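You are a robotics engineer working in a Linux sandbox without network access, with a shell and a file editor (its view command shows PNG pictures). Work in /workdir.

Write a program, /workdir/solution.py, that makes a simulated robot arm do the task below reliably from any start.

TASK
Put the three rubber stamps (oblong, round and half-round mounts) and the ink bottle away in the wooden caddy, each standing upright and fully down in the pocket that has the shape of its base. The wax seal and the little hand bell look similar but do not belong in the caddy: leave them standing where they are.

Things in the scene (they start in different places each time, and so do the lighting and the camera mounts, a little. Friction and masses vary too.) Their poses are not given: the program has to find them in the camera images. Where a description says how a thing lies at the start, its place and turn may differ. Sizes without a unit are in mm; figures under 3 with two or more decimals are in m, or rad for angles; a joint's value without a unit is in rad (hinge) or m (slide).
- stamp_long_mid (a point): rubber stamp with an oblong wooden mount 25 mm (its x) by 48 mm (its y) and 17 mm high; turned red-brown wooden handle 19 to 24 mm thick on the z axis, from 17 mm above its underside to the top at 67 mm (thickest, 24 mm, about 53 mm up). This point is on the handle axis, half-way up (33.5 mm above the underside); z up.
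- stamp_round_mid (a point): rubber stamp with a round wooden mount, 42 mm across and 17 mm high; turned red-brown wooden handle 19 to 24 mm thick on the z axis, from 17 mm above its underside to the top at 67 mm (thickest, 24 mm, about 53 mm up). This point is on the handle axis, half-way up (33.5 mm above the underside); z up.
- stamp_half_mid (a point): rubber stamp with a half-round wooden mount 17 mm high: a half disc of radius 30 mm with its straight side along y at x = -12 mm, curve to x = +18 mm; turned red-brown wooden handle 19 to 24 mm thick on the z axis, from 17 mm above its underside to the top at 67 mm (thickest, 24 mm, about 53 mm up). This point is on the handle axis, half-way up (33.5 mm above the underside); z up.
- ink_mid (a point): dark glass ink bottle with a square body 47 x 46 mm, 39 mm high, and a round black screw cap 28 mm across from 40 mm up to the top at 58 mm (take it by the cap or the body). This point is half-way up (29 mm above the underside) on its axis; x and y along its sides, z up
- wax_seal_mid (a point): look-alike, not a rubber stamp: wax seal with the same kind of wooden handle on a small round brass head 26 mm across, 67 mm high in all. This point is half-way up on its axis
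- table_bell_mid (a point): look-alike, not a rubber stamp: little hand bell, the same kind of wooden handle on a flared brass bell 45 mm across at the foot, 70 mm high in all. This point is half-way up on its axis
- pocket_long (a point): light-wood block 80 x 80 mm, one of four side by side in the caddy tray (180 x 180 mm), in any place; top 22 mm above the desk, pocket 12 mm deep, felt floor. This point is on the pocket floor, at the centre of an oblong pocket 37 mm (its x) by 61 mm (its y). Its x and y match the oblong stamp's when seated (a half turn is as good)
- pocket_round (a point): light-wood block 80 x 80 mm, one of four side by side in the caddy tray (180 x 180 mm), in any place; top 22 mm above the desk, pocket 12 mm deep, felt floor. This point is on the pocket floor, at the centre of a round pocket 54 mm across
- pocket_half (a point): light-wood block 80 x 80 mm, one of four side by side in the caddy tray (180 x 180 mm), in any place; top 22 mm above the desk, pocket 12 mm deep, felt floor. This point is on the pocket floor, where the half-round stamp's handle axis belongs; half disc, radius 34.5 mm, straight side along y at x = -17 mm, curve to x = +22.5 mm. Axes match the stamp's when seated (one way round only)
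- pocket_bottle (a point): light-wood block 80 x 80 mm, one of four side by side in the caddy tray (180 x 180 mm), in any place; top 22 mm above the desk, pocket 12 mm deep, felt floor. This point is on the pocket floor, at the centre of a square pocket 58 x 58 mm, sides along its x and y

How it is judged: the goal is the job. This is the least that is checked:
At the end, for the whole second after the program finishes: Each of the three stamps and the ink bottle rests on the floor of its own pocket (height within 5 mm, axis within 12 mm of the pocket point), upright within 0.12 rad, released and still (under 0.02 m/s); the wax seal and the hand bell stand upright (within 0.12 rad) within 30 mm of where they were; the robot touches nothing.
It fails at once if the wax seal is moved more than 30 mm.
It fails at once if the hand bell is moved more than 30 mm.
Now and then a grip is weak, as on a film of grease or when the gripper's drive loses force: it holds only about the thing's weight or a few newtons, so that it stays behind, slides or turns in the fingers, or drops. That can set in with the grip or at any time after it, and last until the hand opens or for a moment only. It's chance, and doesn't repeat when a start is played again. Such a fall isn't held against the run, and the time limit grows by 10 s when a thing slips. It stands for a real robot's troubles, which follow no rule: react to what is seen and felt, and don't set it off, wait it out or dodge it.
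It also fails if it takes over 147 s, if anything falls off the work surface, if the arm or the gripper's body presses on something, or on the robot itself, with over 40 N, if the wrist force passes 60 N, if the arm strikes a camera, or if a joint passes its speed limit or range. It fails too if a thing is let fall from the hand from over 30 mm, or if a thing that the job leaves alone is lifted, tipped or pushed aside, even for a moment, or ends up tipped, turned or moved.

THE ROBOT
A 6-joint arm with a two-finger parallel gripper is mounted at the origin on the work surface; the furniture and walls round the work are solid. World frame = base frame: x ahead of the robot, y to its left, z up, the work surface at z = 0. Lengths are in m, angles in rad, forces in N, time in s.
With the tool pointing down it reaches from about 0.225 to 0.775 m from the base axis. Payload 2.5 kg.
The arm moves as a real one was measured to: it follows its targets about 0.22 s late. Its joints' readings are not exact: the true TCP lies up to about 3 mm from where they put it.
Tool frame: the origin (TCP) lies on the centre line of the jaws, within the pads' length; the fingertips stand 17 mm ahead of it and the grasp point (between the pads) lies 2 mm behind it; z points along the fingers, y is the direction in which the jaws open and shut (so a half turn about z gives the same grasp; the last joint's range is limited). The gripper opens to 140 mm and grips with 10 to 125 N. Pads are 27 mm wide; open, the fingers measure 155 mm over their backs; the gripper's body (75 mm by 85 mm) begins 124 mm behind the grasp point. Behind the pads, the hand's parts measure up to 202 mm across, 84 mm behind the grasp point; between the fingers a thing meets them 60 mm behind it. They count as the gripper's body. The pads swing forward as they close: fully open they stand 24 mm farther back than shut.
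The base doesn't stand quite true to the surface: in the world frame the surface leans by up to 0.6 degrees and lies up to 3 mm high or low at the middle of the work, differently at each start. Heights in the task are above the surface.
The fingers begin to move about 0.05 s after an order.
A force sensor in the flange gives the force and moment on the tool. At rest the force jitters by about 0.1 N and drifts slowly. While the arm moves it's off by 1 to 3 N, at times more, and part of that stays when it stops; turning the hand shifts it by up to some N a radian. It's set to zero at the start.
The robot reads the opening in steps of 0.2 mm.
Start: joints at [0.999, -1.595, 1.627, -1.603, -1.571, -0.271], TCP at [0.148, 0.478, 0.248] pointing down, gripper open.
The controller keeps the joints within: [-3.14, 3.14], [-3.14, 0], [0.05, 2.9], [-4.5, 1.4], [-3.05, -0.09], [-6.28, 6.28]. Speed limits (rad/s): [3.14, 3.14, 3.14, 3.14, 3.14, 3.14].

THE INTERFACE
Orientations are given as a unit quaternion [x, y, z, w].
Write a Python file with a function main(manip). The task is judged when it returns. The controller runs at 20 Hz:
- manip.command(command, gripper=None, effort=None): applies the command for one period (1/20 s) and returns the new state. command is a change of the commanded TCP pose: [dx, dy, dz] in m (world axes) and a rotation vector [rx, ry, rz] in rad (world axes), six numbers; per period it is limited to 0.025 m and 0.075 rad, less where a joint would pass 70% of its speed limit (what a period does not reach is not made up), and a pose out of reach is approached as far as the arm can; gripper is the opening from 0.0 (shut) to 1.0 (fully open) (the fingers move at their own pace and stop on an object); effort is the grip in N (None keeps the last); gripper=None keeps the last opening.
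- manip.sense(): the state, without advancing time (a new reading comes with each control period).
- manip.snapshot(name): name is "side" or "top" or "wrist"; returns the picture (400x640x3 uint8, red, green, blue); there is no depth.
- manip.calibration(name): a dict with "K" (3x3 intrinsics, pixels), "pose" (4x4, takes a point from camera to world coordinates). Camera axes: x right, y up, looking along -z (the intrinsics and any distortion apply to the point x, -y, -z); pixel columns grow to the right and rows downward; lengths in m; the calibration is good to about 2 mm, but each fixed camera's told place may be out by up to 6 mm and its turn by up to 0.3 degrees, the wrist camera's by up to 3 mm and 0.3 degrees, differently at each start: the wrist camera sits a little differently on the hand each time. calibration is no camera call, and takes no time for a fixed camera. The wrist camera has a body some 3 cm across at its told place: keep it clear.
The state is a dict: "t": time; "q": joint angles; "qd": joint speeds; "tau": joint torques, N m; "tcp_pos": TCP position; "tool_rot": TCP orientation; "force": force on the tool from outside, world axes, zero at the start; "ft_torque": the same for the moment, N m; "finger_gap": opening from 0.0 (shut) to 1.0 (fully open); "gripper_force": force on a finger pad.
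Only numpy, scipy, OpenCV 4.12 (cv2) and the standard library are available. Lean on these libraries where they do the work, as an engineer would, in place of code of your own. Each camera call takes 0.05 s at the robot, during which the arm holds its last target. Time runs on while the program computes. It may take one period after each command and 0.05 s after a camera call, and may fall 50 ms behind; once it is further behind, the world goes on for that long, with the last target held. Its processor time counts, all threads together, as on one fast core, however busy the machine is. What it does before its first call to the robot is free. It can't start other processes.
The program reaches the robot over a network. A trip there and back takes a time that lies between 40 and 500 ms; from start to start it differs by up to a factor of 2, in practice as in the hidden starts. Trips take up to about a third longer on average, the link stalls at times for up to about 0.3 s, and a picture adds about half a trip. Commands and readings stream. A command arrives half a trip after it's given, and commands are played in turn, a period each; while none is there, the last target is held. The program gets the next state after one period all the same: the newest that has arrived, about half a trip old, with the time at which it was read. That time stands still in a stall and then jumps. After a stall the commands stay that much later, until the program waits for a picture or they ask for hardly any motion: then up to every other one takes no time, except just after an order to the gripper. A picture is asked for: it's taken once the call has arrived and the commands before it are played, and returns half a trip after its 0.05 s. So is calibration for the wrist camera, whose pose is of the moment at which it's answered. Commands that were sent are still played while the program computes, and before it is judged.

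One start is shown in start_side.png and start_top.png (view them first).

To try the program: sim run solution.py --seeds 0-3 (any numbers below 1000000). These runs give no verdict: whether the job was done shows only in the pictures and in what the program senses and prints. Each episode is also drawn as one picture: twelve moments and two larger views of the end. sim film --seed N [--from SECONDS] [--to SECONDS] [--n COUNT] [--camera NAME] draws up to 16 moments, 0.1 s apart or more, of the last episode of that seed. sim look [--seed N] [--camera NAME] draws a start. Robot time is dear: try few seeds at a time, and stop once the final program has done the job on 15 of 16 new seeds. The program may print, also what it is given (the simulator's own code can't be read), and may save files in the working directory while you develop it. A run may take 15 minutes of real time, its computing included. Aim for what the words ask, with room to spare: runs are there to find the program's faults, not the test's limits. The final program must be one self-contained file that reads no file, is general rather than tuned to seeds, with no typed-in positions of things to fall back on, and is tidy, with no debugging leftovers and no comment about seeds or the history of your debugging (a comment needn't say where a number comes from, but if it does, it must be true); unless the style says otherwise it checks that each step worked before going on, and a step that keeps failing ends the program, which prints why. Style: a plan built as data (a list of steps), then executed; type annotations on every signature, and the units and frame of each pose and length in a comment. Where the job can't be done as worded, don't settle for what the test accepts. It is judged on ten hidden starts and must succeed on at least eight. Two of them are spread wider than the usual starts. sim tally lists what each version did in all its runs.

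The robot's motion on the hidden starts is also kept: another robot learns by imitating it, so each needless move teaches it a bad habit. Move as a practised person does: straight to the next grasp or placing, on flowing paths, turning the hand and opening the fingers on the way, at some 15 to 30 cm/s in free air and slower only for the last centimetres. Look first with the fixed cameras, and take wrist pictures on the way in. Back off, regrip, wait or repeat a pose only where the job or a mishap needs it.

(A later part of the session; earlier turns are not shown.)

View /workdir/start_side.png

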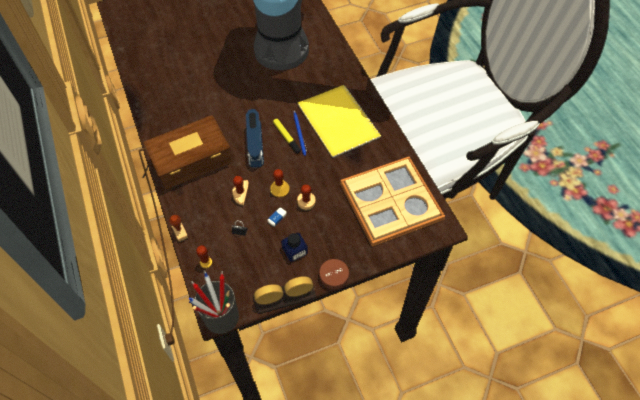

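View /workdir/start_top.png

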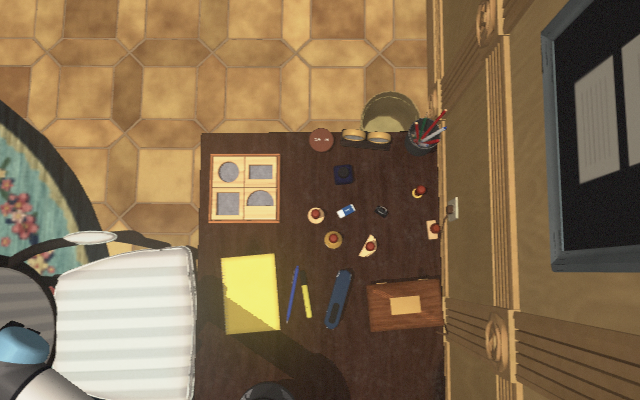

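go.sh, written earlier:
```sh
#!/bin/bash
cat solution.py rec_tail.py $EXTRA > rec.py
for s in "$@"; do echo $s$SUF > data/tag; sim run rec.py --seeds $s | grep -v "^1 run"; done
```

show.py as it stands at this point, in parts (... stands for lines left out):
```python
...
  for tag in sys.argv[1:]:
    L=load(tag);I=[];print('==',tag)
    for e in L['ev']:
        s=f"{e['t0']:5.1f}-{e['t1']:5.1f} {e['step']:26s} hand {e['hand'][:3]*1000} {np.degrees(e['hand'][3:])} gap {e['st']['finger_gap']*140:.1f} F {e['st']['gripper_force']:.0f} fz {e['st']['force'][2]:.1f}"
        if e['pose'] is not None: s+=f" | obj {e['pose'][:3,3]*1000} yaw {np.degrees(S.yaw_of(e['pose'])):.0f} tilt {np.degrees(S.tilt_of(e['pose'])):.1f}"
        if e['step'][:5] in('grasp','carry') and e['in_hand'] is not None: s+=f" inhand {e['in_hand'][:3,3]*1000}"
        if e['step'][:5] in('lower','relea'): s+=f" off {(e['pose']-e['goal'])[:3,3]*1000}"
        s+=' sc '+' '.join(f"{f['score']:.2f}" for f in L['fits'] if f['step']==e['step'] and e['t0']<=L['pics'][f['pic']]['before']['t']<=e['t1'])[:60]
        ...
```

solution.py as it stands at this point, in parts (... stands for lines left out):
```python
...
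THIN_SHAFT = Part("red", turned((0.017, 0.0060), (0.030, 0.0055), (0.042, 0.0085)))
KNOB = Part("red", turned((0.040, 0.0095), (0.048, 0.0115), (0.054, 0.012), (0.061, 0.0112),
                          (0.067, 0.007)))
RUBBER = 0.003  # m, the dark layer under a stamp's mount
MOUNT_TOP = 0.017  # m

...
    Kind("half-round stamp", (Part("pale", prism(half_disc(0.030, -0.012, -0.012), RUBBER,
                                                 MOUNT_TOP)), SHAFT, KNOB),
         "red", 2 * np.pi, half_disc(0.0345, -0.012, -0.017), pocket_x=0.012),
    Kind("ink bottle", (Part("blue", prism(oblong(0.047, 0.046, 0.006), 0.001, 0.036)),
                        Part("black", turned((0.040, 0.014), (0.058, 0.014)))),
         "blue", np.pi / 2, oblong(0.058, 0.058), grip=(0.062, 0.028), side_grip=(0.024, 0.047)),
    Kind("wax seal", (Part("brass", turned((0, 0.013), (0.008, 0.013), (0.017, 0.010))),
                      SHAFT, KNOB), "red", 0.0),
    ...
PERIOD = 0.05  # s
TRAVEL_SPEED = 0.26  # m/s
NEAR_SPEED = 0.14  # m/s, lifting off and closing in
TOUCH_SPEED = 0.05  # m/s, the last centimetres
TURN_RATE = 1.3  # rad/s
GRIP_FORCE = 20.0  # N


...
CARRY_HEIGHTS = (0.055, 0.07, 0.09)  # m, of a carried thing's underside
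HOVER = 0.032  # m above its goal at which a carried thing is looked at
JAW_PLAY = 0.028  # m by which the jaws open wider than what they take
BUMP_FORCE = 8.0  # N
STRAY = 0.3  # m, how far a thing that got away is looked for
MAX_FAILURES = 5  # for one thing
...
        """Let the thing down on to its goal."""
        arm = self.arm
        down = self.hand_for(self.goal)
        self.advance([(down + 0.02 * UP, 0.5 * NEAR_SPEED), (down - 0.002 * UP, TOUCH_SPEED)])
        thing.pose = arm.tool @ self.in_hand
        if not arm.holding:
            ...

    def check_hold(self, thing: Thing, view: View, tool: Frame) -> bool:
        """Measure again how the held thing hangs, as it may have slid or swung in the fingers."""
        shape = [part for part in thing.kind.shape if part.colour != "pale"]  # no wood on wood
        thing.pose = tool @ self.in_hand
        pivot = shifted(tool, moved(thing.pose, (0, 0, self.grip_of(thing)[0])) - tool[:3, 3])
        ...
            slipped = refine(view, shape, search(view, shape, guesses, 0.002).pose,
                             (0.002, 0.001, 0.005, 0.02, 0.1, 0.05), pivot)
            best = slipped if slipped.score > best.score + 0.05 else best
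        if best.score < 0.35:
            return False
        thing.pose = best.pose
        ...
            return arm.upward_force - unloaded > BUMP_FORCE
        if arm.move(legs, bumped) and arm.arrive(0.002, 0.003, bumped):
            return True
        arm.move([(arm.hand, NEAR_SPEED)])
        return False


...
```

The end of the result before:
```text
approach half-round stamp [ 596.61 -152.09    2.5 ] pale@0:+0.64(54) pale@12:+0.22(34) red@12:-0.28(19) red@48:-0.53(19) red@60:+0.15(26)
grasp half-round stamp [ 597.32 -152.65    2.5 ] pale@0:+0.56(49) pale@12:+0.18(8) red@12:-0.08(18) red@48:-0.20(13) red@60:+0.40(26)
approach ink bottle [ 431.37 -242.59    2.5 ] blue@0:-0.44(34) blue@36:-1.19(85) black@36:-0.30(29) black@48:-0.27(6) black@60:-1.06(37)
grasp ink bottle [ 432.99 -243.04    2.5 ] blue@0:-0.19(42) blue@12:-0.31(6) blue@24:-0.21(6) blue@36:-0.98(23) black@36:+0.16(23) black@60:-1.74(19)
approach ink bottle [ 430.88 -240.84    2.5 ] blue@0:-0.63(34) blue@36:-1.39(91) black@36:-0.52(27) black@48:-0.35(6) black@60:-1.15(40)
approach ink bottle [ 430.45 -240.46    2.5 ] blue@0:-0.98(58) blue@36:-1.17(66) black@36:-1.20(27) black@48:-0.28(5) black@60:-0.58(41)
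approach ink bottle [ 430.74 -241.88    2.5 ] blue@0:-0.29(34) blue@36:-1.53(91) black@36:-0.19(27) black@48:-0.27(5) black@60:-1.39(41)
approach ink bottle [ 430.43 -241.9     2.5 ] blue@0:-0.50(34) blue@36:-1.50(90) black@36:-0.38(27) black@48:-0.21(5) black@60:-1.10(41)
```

```bash
cd /workdir; python3 - <<'E'
s=open('solution.py').read()
s=s.replace("prism(oblong(0.047, 0.046, 0.006), 0.001, 0.036)","prism(oblong(0.0458, 0.0450, 0.006), 0.001, 0.033)")
s=s.replace("turned((0.040, 0.014), (0.058, 0.014))","turned((0.040, 0.0137), (0.056, 0.0135))")
s=s.replace("RUBBER = 0.003","RUBBER = 0.002").replace("grip=(0.062, 0.028)","grip=(0.063, 0.028)")
s=s.replace("GRIP_FORCE = 20.0","GRIP_FORCE = 15.0")
s=s.replace("TOUCH_SPEED = 0.05 ","TOUCH_SPEED = 0.035 ")
s=s.replace("(down + 0.02 * UP, 0.5 * NEAR_SPEED), (down - 0.002 * UP, TOUCH_SPEED)","(down + 0.018 * UP, 0.5 * NEAR_SPEED), (down + 0.0015 * UP, TOUCH_SPEED)")
s=s.replace('''        arm.move([(arm.hand, NEAR_SPEED)])
        return False''','''        arm.command(np.r_[arm.target[:2], min(arm.hand[2] + 0.001, arm.target[2] + 0.02), arm.target[3:]])
        return False''')
s=s.replace("BUMP_FORCE = 8.0","BUMP_FORCE = 6.0")
a=s.index('        shape = [part for part in thing.kind.shape if part.colour != "pale"]');b=s.index("        if best.score < 0.35:")
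s=s[:a]+'''        shape = thing.kind.shape
        contrasting = [part for part in shape if part.colour != "pale"]  # wood hardly shows on wood
        thing.pose = tool @ self.in_hand
        pivot = shifted(tool, moved(thing.pose, (0, 0, self.grip_of(thing)[0])) - tool[:3, 3])

        def fitted(guess: Frame, spread: Sequence[float]) -> Match:
            twists = [guess @ frame(yaw=twist) for twist in (0, -0.15, 0.15, -0.3, 0.3)]
            pose = refine(view, shape, search(view, shape, twists, 0).pose, spread, pivot).pose
            return search(view, contrasting, [pose], 0)
        best = fitted(thing.pose, (0.001, 0.001, 0.002, 0, 0.02, 0.1))
        if best.score < 0.85:
            guesses = [shifted(pivot @ frame(pitch=swing) @ np.linalg.inv(pivot) @ thing.pose,
                               (0, 0, -slide)) for slide in (-0.01, -0.005, 0, 0.005, 0.01, 0.015)
                       for swing in np.arange(-0.9, 0.91, 0.15)]
            slipped = fitted(search(view, contrasting, guesses, 0.002).pose,
                             (0.002, 0.001, 0.005, 0.02, 0.1, 0.1))
            best = slipped if slipped.score > best.score + 0.05 else best
'''+s[b:]
open('solution.py','w').write(s)
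s=open('show.py').read()
s=s.replace('''inhand {e['in_hand'][:3,3]*1000}"''','''inhand {e['in_hand'][:3,3]*1000} {np.degrees(S.yaw_of(e['in_hand'])):.1f}"''').replace("hand {e['hand'][:3]*1000} {np.degrees(e['hand'][3:])}","{e['hand'][:3]*1000} {np.degrees(e['hand'][3:])}").replace("{e['step']:26s}","{e['step'][:16]:16s}")
open('show.py','w').write(s)
E
./go.sh 0 1 2; python3 show.py 0 1 2
```

```text
seed 0: ran (39.71 s, 0.82 s of it while the program computed)
  peaks (forces smoothed over 0.04 s; joint_speed as a share of its limit): {'wrist_N': 27.34, 'joint_speed': 0.32}
  printed:
    10.3 s: half-round stamp is in its pocket
    18.6 s: ink bottle is in its pocket
    27.4 s: round stamp is in its pocket
    37.3 s: oblong stamp is in its pocket
    Done: the three stamps and the ink bottle are in their pockets.
seed 0 drawn, picture: /workdir/pics/film_23_0.png
seed 1: ran (58.28 s, 1.26 s of it while the program computed)
  peaks (forces smoothed over 0.04 s; joint_speed as a share of its limit): {'wrist_N': 33.22, 'joint_speed': 0.52}
  printed:
    10.0 s: oblong stamp is in its pocket
    17.3 s: round stamp is in its pocket
    26.4 s: half-round stamp is in its pocket
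    34.8 s: carry ink bottle: it cannot be made out between the fingers
    35.4 s: carry ink bottle: it cannot be made out between the fingers
    42.8 s: carry ink bottle: it slipped out of the fingers
    47.9 s: carry ink bottle: it cannot be made out between the fingers
    Giving up: carry ink bottle: it cannot be made out between the fingers (5 failures)
seed 1 drawn, picture: /workdir/pics/film_24_1.png
seed 2: ran (19.56 s, 1.2 s of it while the program computed)
  peaks (forces smoothed over 0.04 s; joint_speed as a share of its limit): {'wrist_N': 5.15, 'joint_speed': 0.21}
  printed:
    10.4 s: round stamp is in its pocket
    13.1 s: approach oblong stamp: it is not where it was last seen
    14.5 s: approach oblong stamp: it is not where it was last seen
    15.9 s: approach oblong stamp: it is not where it was last seen
    17.1 s: approach oblong stamp: it is not where it was last seen
    Giving up: approach oblong stamp: it is not where it was last seen (5 failures)
seed 2 drawn, picture: /workdir/pics/film_25_2.png
== 0
  0.5-  5.1 approach half-ro [ 599.7 -149.   118.4] [72.8 -0.   0. ] gap 51.9 F 0 fz -0.0 | obj [ 596.8 -152.1    2.8] yaw -66 tilt 0.0 sc 1.00
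  5.1-  6.7 grasp half-round [ 596.8 -152.1   56.1] [72.8  0.  -0. ] gap 22.3 F 15 fz 3.5 | obj [ 597.6 -151.9    3.8] yaw -65 tilt 0.9 inhand [ 0.5  0.6 52.3] 138.1 sc 0.99
  6.7-  8.7 carry half-round [530.4 -20.1  97.4] [123.8  -0.    0. ] gap 22.3 F 15 fz -0.5 | obj [530.9 -19.8  45.8] yaw -15 tilt 1.1 inhand [ 0.8  0.7 52.3] 138.0 sc 0.95 0.92
  8.7-  9.8 lower half-round [532.4 -19.   68.8] [124.6  -0.    0. ] gap 22.3 F 15 fz 0.1 | obj [532.5 -17.9  16.5] yaw -13 tilt 1.1 off [-0.1  0.   4.3] sc 
  9.8- 10.3 release half-rou [532.4 -19.   66.1] [124.6  -0.    0. ] gap 50.4 F 0 fz 0.7 | obj [532.7 -18.3  12.3] yaw -14 tilt 1.6 off [ 0.1 -0.4  0.1] sc 0.90
 10.3- 12.4 approach ink bot [ 428.3 -242.5  131. ] [114.6  -0.    0. ] gap 56.0 F 0 fz 0.1 | obj [ 431.3 -242.4    2.6] yaw 5 tilt 0.0 sc 0.96
 12.4- 14.1 grasp ink bottle [ 431.3 -242.5   65.9] [114.6   0.    0. ] gap 25.6 F 16 fz 4.9 | obj [ 432.1 -242.2    3.9] yaw 5 tilt 0.1 inhand [-0.   0.8 62. ] 109.3 sc 0.96
 14.1- 17.0 carry ink bottle [538.9  64.4 108.5] [95.9 -0.   0. ] gap 25.6 F 15 fz -1.8 | obj [539.9  63.8  48. ] yaw -13 tilt 0.2 inhand [-0.5  1.1 62.8] 108.7 sc 0.95 0.89
 17.0- 18.1 lower ink bottle [537.8  64.2  77.7] [95.4 -0.   0. ] gap 25.6 F 15 fz 0.7 | obj [538.9  63.8  14.8] yaw -13 tilt 0.2 off [-0.2  0.   4.1] sc 
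 18.1- 18.6 release ink bott [537.9  64.2  75.1] [95.4 -0.   0. ] gap 53.6 F 0 fz 0.6 | obj [539.2  63.3  12.2] yaw -14 tilt 0.6 off [ 0.2 -0.5  1.5] sc 0.98
 18.6- 21.2 approach round s [ 559.1 -325.2  121.3] [95.4 -0.   0. ] gap 51.9 F 0 fz 0.4 | obj [ 560.9 -324.5    2.1] yaw -9 tilt 0.0 sc 1.00
 21.2- 22.9 grasp round stam [ 561.  -324.6   55.4] [95.4  0.  -0. ] gap 22.0 F 15 fz 2.4 | obj [ 561.3 -324.8    2.4] yaw -8 tilt 0.7 inhand [-0.3  0.3 53. ] 103.5 sc 0.98
 22.9- 25.4 carry round stam [599.4 -35.4  95.7] [95.4 -0.   0. ] gap 22.0 F 15 fz -1.0 | obj [599.4 -36.7  43.1] yaw -17 tilt 0.7 inhand [-0.5  0.2 53.1] 112.8 sc 0.93 0.96
 25.4- 26.8 lower round stam [598.8 -34.7  68.8] [95.4 -0.   0. ] gap 22.0 F 15 fz -0.9 | obj [599.  -35.1  15.7] yaw -17 tilt 0.7 off [-0.1  0.   4.5] sc 
 26.8- 27.4 release round st [598.8 -34.7  65.8] [95.4 -0.   0. ] gap 50.1 F 0 fz -0.3 | obj [598.8 -35.7  10.8] yaw -16 tilt 1.1 off [-0.3 -0.6 -0.4] sc 0.95
 27.4- 30.4 approach oblong  [ 524.5 -395.7  120.9] [95.4 -0.   0. ] gap 51.9 F 0 fz -0.0 | obj [ 526.5 -395.2    2.8] yaw 0 tilt 0.0 sc 0.72
 30.4- 32.1 grasp oblong sta [ 526.5 -395.3   56. ] [95.4  0.  -0. ] gap 22.9 F 15 fz 2.7 | obj [ 527.3 -395.5    2.5] yaw 0 tilt 0.2 inhand [-0.3  0.8 53.5] 95.2 sc 0.61
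 32.1- 35.6 carry oblong sta [617.2  44.8 100.4] [81.9 -0.   0. ] gap 22.9 F 15 fz -0.3 | obj [617.8  44.   49.6] yaw -8 tilt 0.2 inhand [-0.2  0.7 53.7] 89.6 sc 0.59 0.54 0.86
 35.6- 36.8 lower oblong sta [617.1  44.7  69. ] [76.3  0.   0. ] gap 22.9 F 15 fz -0.4 | obj [617.8  44.3  15.4] yaw -13 tilt 0.2 off [-0.1  0.   4. ] sc 
 36.8- 37.3 release oblong s [617.2  44.6  66.5] [76.2  0.   0. ] gap 51.0 F 0 fz 0.3 | obj [616.8  44.2  12.6] yaw -18 tilt 1.2 off [-1.  -0.1  1.3] sc 0.78
 37.3- 38.4 finish           [617.3  44.6 153.2] [76.2 -0.  -0. ] gap 51.0 F 0 fz 0.2 sc 
== 1
  0.4-  4.8 approach oblong  [ 525.5 -127.7  118.7] [72.8 -0.   0. ] gap 51.9 F 0 fz 0.3 | obj [ 528.6 -136.7   -0.8] yaw 50 tilt 0.0 sc 0.67
  4.8-  6.4 grasp oblong sta [ 528.7 -136.7   52.4] [72.8  0.  -0. ] gap 23.1 F 15 fz 1.7 | obj [ 527.1 -137.7    0.4] yaw 53 tilt 1.7 inhand [-1.4 -1.2 52. ] 20.0 sc 0.80
  6.4-  8.3 carry oblong sta [595.5   2.2  93.4] [32.9  0.   0. ] gap 23.1 F 15 fz 0.0 | obj [593.5   2.   41.9] yaw 14 tilt 2.0 inhand [-1.4 -1.1 51.8] 19.5 sc 0.53 0.46 0.75
  8.3-  9.6 lower oblong sta [595.3   5.6  62.3] [33.  0.  0.] gap 23.1 F 15 fz 0.2 | obj [593.6   5.8  10.5] yaw 14 tilt 2.0 off [-0.1  0.   3.6] sc 
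  9.6- 10.0 release oblong s [595.4   5.6  60.3] [33. -0. -0.] gap 51.1 F 0 fz 0.3 | obj [594.4   5.6  10.9] yaw 14 tilt 2.0 off [ 0.8 -0.2  4. ] sc 0.42
 10.0- 12.0 approach round s [ 582.9 -193.   117.7] [33.  0.  0.] gap 51.9 F 0 fz 0.1 | obj [ 581.6 -192.    -2.9] yaw -13 tilt 0.0 sc 0.93
 12.0- 13.6 grasp round stam [ 581.7 -192.    50.3] [33. -0. -0.] gap 22.0 F 15 fz 2.4 | obj [ 581.3 -191.6   -1.7] yaw -13 tilt 1.7 inhand [-0.1 -0.5 52.1] 45.7 sc 0.90
 13.6- 15.7 carry round stam [514.4 -14.   91.3] [33.  0.  0.] gap 22.0 F 15 fz -0.9 | obj [514.3 -14.4  40. ] yaw -12 tilt 1.7 inhand [-0.1 -0.4 51.8] 45.3 sc 0.66 0.55 0.79
 15.7- 16.9 lower round stam [514.3 -12.6  62.7] [33.1  0.   0. ] gap 22.0 F 15 fz -0.6 | obj [514.  -12.4  10.9] yaw -12 tilt 1.7 off [-0.1  0.   3.6] sc 
 16.9- 17.3 release round st [514.4 -12.7  60.6] [33.1 -0.   0. ] gap 50.1 F 0 fz 0.1 | obj [514.  -12.9   6.9] yaw -11 tilt 0.2 off [-0.1 -0.5 -0.4] sc 0.54
 17.3- 19.8 approach half-ro [ 395.2 -319.2  118. ] [13.1  0.   0. ] gap 51.9 F 0 fz -0.2 | obj [ 394.1 -317.4    0.8] yaw 113 tilt 0.0 sc 0.64
 19.8- 21.4 grasp half-round [ 394.2 -317.5   54. ] [13.1 -0.  -0. ] gap 22.3 F 16 fz 2.1 | obj [ 394.5 -317.1    2.4] yaw 111 tilt 1.4 inhand [ 0.4 -0.3 51.7] -97.8 sc 0.55
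 21.4- 24.7 carry half-round [586.2  89.2  92.9] [-84.4   0.   -0. ] gap 22.3 F 16 fz -0.4 | obj [586.4  88.4  43.9] yaw 14 tilt 1.4 inhand [ 0.5 -0.3 51.5] -98.3 sc 0.70 0.82
 24.7- 25.9 lower half-round [591.2  90.9  61.7] [-84.9  -0.    0.1] gap 22.3 F 18 fz 23.7 | obj [591.6  90.5  10.2] yaw 13 tilt 1.3 off [0.4 0.1 4.2] sc 
 25.9- 26.4 release half-rou [590.8  90.8  62.4] [-84.9  -0.    0. ] gap 50.4 F 0 fz -0.3 | obj [590.9  91.7   6.6] yaw 17 tilt 0.8 off [-0.2  1.3  0.7] sc 0.50
 26.4- 29.9 approach ink bot [ 525.  -360.6  127.4] [84.9 -0.   0. ] gap 56.0 F 0 fz 0.1 | obj [ 526.4 -361.9    0.4] yaw 84 tilt 0.0 sc 0.86
 29.9- 31.6 grasp ink bottle [ 526.5 -362.    63.7] [85.1  0.  -0. ] gap 25.6 F 16 fz 3.8 | obj [ 524.4 -362.     1.6] yaw 83 tilt 0.3 inhand [-0.2 -2.  62.1] 1.9 sc 0.74
 31.6- 34.8 carry ink bottle [501.5  69.3 102.1] [105.2  -0.    0. ] gap 25.6 F 15 fz -1.9 | obj [499.6  68.2  42.5] yaw 103 tilt 0.3 inhand [-0.2 -2.  62.1] 1.9 sc 0.17 0.20
 34.8- 35.4 carry ink bottle [501.6  69.5 103.4] [105.2  -0.    0. ] gap 25.6 F 15 fz -2.2 | obj [499.6  68.7  41. ] yaw 103 tilt 0.3 inhand [-0.2 -2.  62.1] 1.9 sc 0.18 0.15
 35.4- 37.7 carry_aside ink  [ 563.4 -130.1   92.2] [91.9 -0.   0. ] gap 25.6 F 15 fz -2.0 | obj [ 561.4 -130.3   32.7] yaw 90 tilt 0.4 inhand [-0.3 -2.  61.9] 2.2 sc 0.73 0.72
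 37.7- 38.8 lower ink bottle [ 564.  -130.4   62.8] [92.2  0.  -0.1] gap 25.6 F 17 fz 23.0 | obj [ 562.2 -130.8    0.8] yaw 90 tilt 0.4 off [ 0.5 -0.2  4.6] sc 
 38.8- 39.5 release ink bott [ 563.6 -130.2   63.9] [92.2 -0.  -0. ] gap 53.6 F 0 fz 0.2 | obj [ 562.9 -131.2   -0.3] yaw 91 tilt 0.4 off [ 1.3 -0.6  3.5] sc 0.86
 39.5- 40.6 approach ink bot [ 563.5 -131.1  126.5] [92.2  0.  -0. ] gap 56.0 F 0 fz -0.1 | obj [ 562.4 -130.3    0.3] yaw 91 tilt 0.4 sc 0.86
 40.6- 42.2 grasp ink bottle [ 563.  -130.4   63.6] [92.2  0.  -0. ] gap 25.6 F 16 fz 2.5 | obj [ 560.8 -131.1    1.3] yaw 91 tilt 0.6 inhand [-0.6 -2.2 62.3] 1.3 sc 0.71
 42.2- 42.8 carry ink bottle [ 562.9 -130.4   79.6] [92.2 -0.   0. ] gap 4.5 F 0 fz -0.7 | obj [ 560.7 -131.    17.3] yaw 91 tilt 0.6 inhand [-0.6 -2.2 62.3] 1.3 sc 
 42.8- 43.3 find ink bottle  [ 563.  -130.4  122.6] [92.2  0.  -0. ] gap 56.0 F 0 fz -0.1 | obj [ 560.6 -129.7    2.9] yaw 92 tilt 0.0 sc 0.85 0.85 0.87 0.86
 43.3- 43.8 approach ink bot [ 561.3 -129.9  131.1] [92.2  0.  -0. ] gap 56.0 F 0 fz -0.2 | obj [ 560.7 -130.2    1. ] yaw 93 tilt 0.0 sc 0.88
 43.8- 45.4 grasp ink bottle [ 560.8 -130.3   64.3] [92.2  0.  -0. ] gap 25.4 F 16 fz 4.8 | obj [ 559.  -131.2    1.3] yaw 92 tilt 0.3 inhand [-0.8 -1.9 63. ] 0.3 sc 0.70
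 45.4- 47.9 carry ink bottle [501.2  69.8 102.9] [103.6  -0.    0. ] gap 25.4 F 15 fz -1.4 | obj [499.7  68.2  42.6] yaw 103 tilt 0.3 inhand [-0.8 -1.9 63. ] 0.3 sc 0.12 0.15
 47.9- 50.2 carry_aside ink  [ 563.  -129.    93.1] [90.3 -0.   0. ] gap 25.4 F 15 fz -1.6 | obj [ 561.1 -129.7   32.6] yaw 90 tilt 0.3 inhand [-0.8 -1.8 62.8] 0.6 sc 0.71 0.70
 50.2- 51.3 lower ink bottle [ 563.5 -129.3   63.9] [90.6  0.  -0.1] gap 25.4 F 17 fz 22.9 | obj [ 561.8 -130.2    1.1] yaw 90 tilt 0.4 off [ 0.5 -0.2  4.9] sc 
 51.3- 51.8 release ink bott [ 563.1 -129.2   64.7] [90.6  0.  -0. ] gap 53.5 F 0 fz 0.5 | obj [ 562.1 -130.8   -0.3] yaw 90 tilt 0.5 off [ 0.8 -0.8  3.5] sc 0.85
 51.8- 52.9 approach ink bot [ 562.7 -130.8  126.8] [90.6  0.  -0. ] gap 56.0 F 0 fz -0.0 | obj [ 561.7 -130.1    0.7] yaw 90 tilt 0.5 sc 0.84
 52.9- 54.5 grasp ink bottle [ 562.4 -130.3   64. ] [90.6  0.  -0. ] gap 25.6 F 16 fz 4.1 | obj [ 560.2 -130.4    1.6] yaw 90 tilt 0.6 inhand [-0.1 -2.2 62.4] 0.6 sc 0.71
 54.5- 56.8 carry ink bottle [501.8  69.  103.3] [103.9  -0.    0. ] gap 25.4 F 15 fz -1.5 | obj [499.8  68.1  43.8] yaw 103 tilt 0.6 inhand [-0.1 -2.2 62.4] 0.6 sc 0.19 0.24
== 2
  0.6-  5.0 approach round s [ 577.6 -122.8  118.2] [72.8 -0.   0. ] gap 51.9 F 0 fz 0.1 | obj [ 572.2 -127.4   -0.7] yaw -2 tilt 0.0 sc 0.99
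  5.0-  6.7 grasp round stam [ 572.2 -127.4   52.6] [72.8  0.  -0. ] gap 22.0 F 15 fz 4.6 | obj [ 572.7 -128.    -0.7] yaw -1 tilt 0.4 inhand [-0.4  0.6 53.3] 74.1 sc 0.99
  6.7-  8.8 carry round stam [534.3  75.4  94.9] [72.8  0.   0. ] gap 22.3 F 10 fz -1.0 | obj [535.1  74.1  42. ] yaw -0 tilt 0.6 inhand [-0.2  0.7 53.5] 73.1 sc 0.96 0.90
  8.8- 10.0 lower round stam [535.7  75.5  65. ] [72.8  0.   0. ] gap 22.3 F 10 fz -0.5 | obj [536.3  75.1  11.5] yaw -0 tilt 0.5 off [-0.1  0.   4.3] sc 
 10.0- 10.4 release round st [535.8  75.5  62.3] [72.8 -0.   0. ] gap 50.4 F 0 fz -0.2 | obj [535.9  74.5   6.4] yaw 1 tilt 1.4 off [-0.5 -0.6 -0.9] sc 0.95
 10.4- 13.1 approach oblong  [ 367.  -256.3  117.7] [-7.1  0.   0. ] gap 51.9 F 0 fz 0.2 | obj [ 366.8 -256.7   -0.7] yaw 162 tilt 0.0 sc 0.50
 13.1- 13.6 find oblong stam [ 366.8 -256.7  122.1] [-7.2 -0.  -0. ] gap 51.9 F 0 fz -0.2 | obj [ 364.6 -253.8   -0.1] yaw 161 tilt 0.0 sc 0.52 0.52 0.32 0.50
 13.6- 14.5 approach oblong  [ 364.7 -253.9  120.1] [-16.6   0.    0. ] gap 51.9 F 0 fz -0.2 | obj [ 364.6 -253.8   -0.1] yaw 161 tilt 0.0 sc 0.52
 14.5- 14.9 find oblong stam [ 364.7 -253.8  122.1] [-17.2  -0.   -0. ] gap 51.9 F 0 fz -0.3 | obj [ 365.5 -253.7   -0.8] yaw -13 tilt 0.0 sc 0.55 0.55 0.55 0.35
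 14.9- 15.9 approach oblong  [ 365.4 -253.7  119.7] [-7.9  0.   0. ] gap 51.9 F 0 fz 0.7 | obj [ 365.5 -253.7   -0.8] yaw -13 tilt 0.0 sc 0.50
 15.9- 16.3 find oblong stam [ 365.5 -253.7  121.8] [-7.2  0.   0. ] gap 51.9 F 0 fz 0.0 | obj [ 365.5 -254.    -0.7] yaw -14 tilt 0.0 sc 0.53 0.54 0.54 0.41
 16.3- 17.1 approach oblong  [ 365.5 -254.   119.8] [-7.2  0.   0. ] gap 51.9 F 0 fz -0.5 | obj [ 365.5 -254.    -0.7] yaw -14 tilt 0.0 sc 0.51
 17.1- 17.5 find oblong stam [ 365.5 -254.1  122. ] [-7.2 -0.  -0. ] gap 51.9 F 0 fz -0.4 | obj [ 364.7 -253.7   -0.1] yaw 161 tilt 0.0 sc 0.54 0.54 0.53 0.40
 17.5- 18.2 approach oblong  [ 364.8 -253.7  121.8] [-7.2  0.  -0. ] gap 51.9 F 0 fz 0.5 | obj [ 364.7 -253.7   -0.1] yaw 161 tilt 0.0 sc 0.49
```

View /workdir/pics/fit_1.png

View /workdir/pics/fit_2.png

View /workdir/pics/fit_0.png

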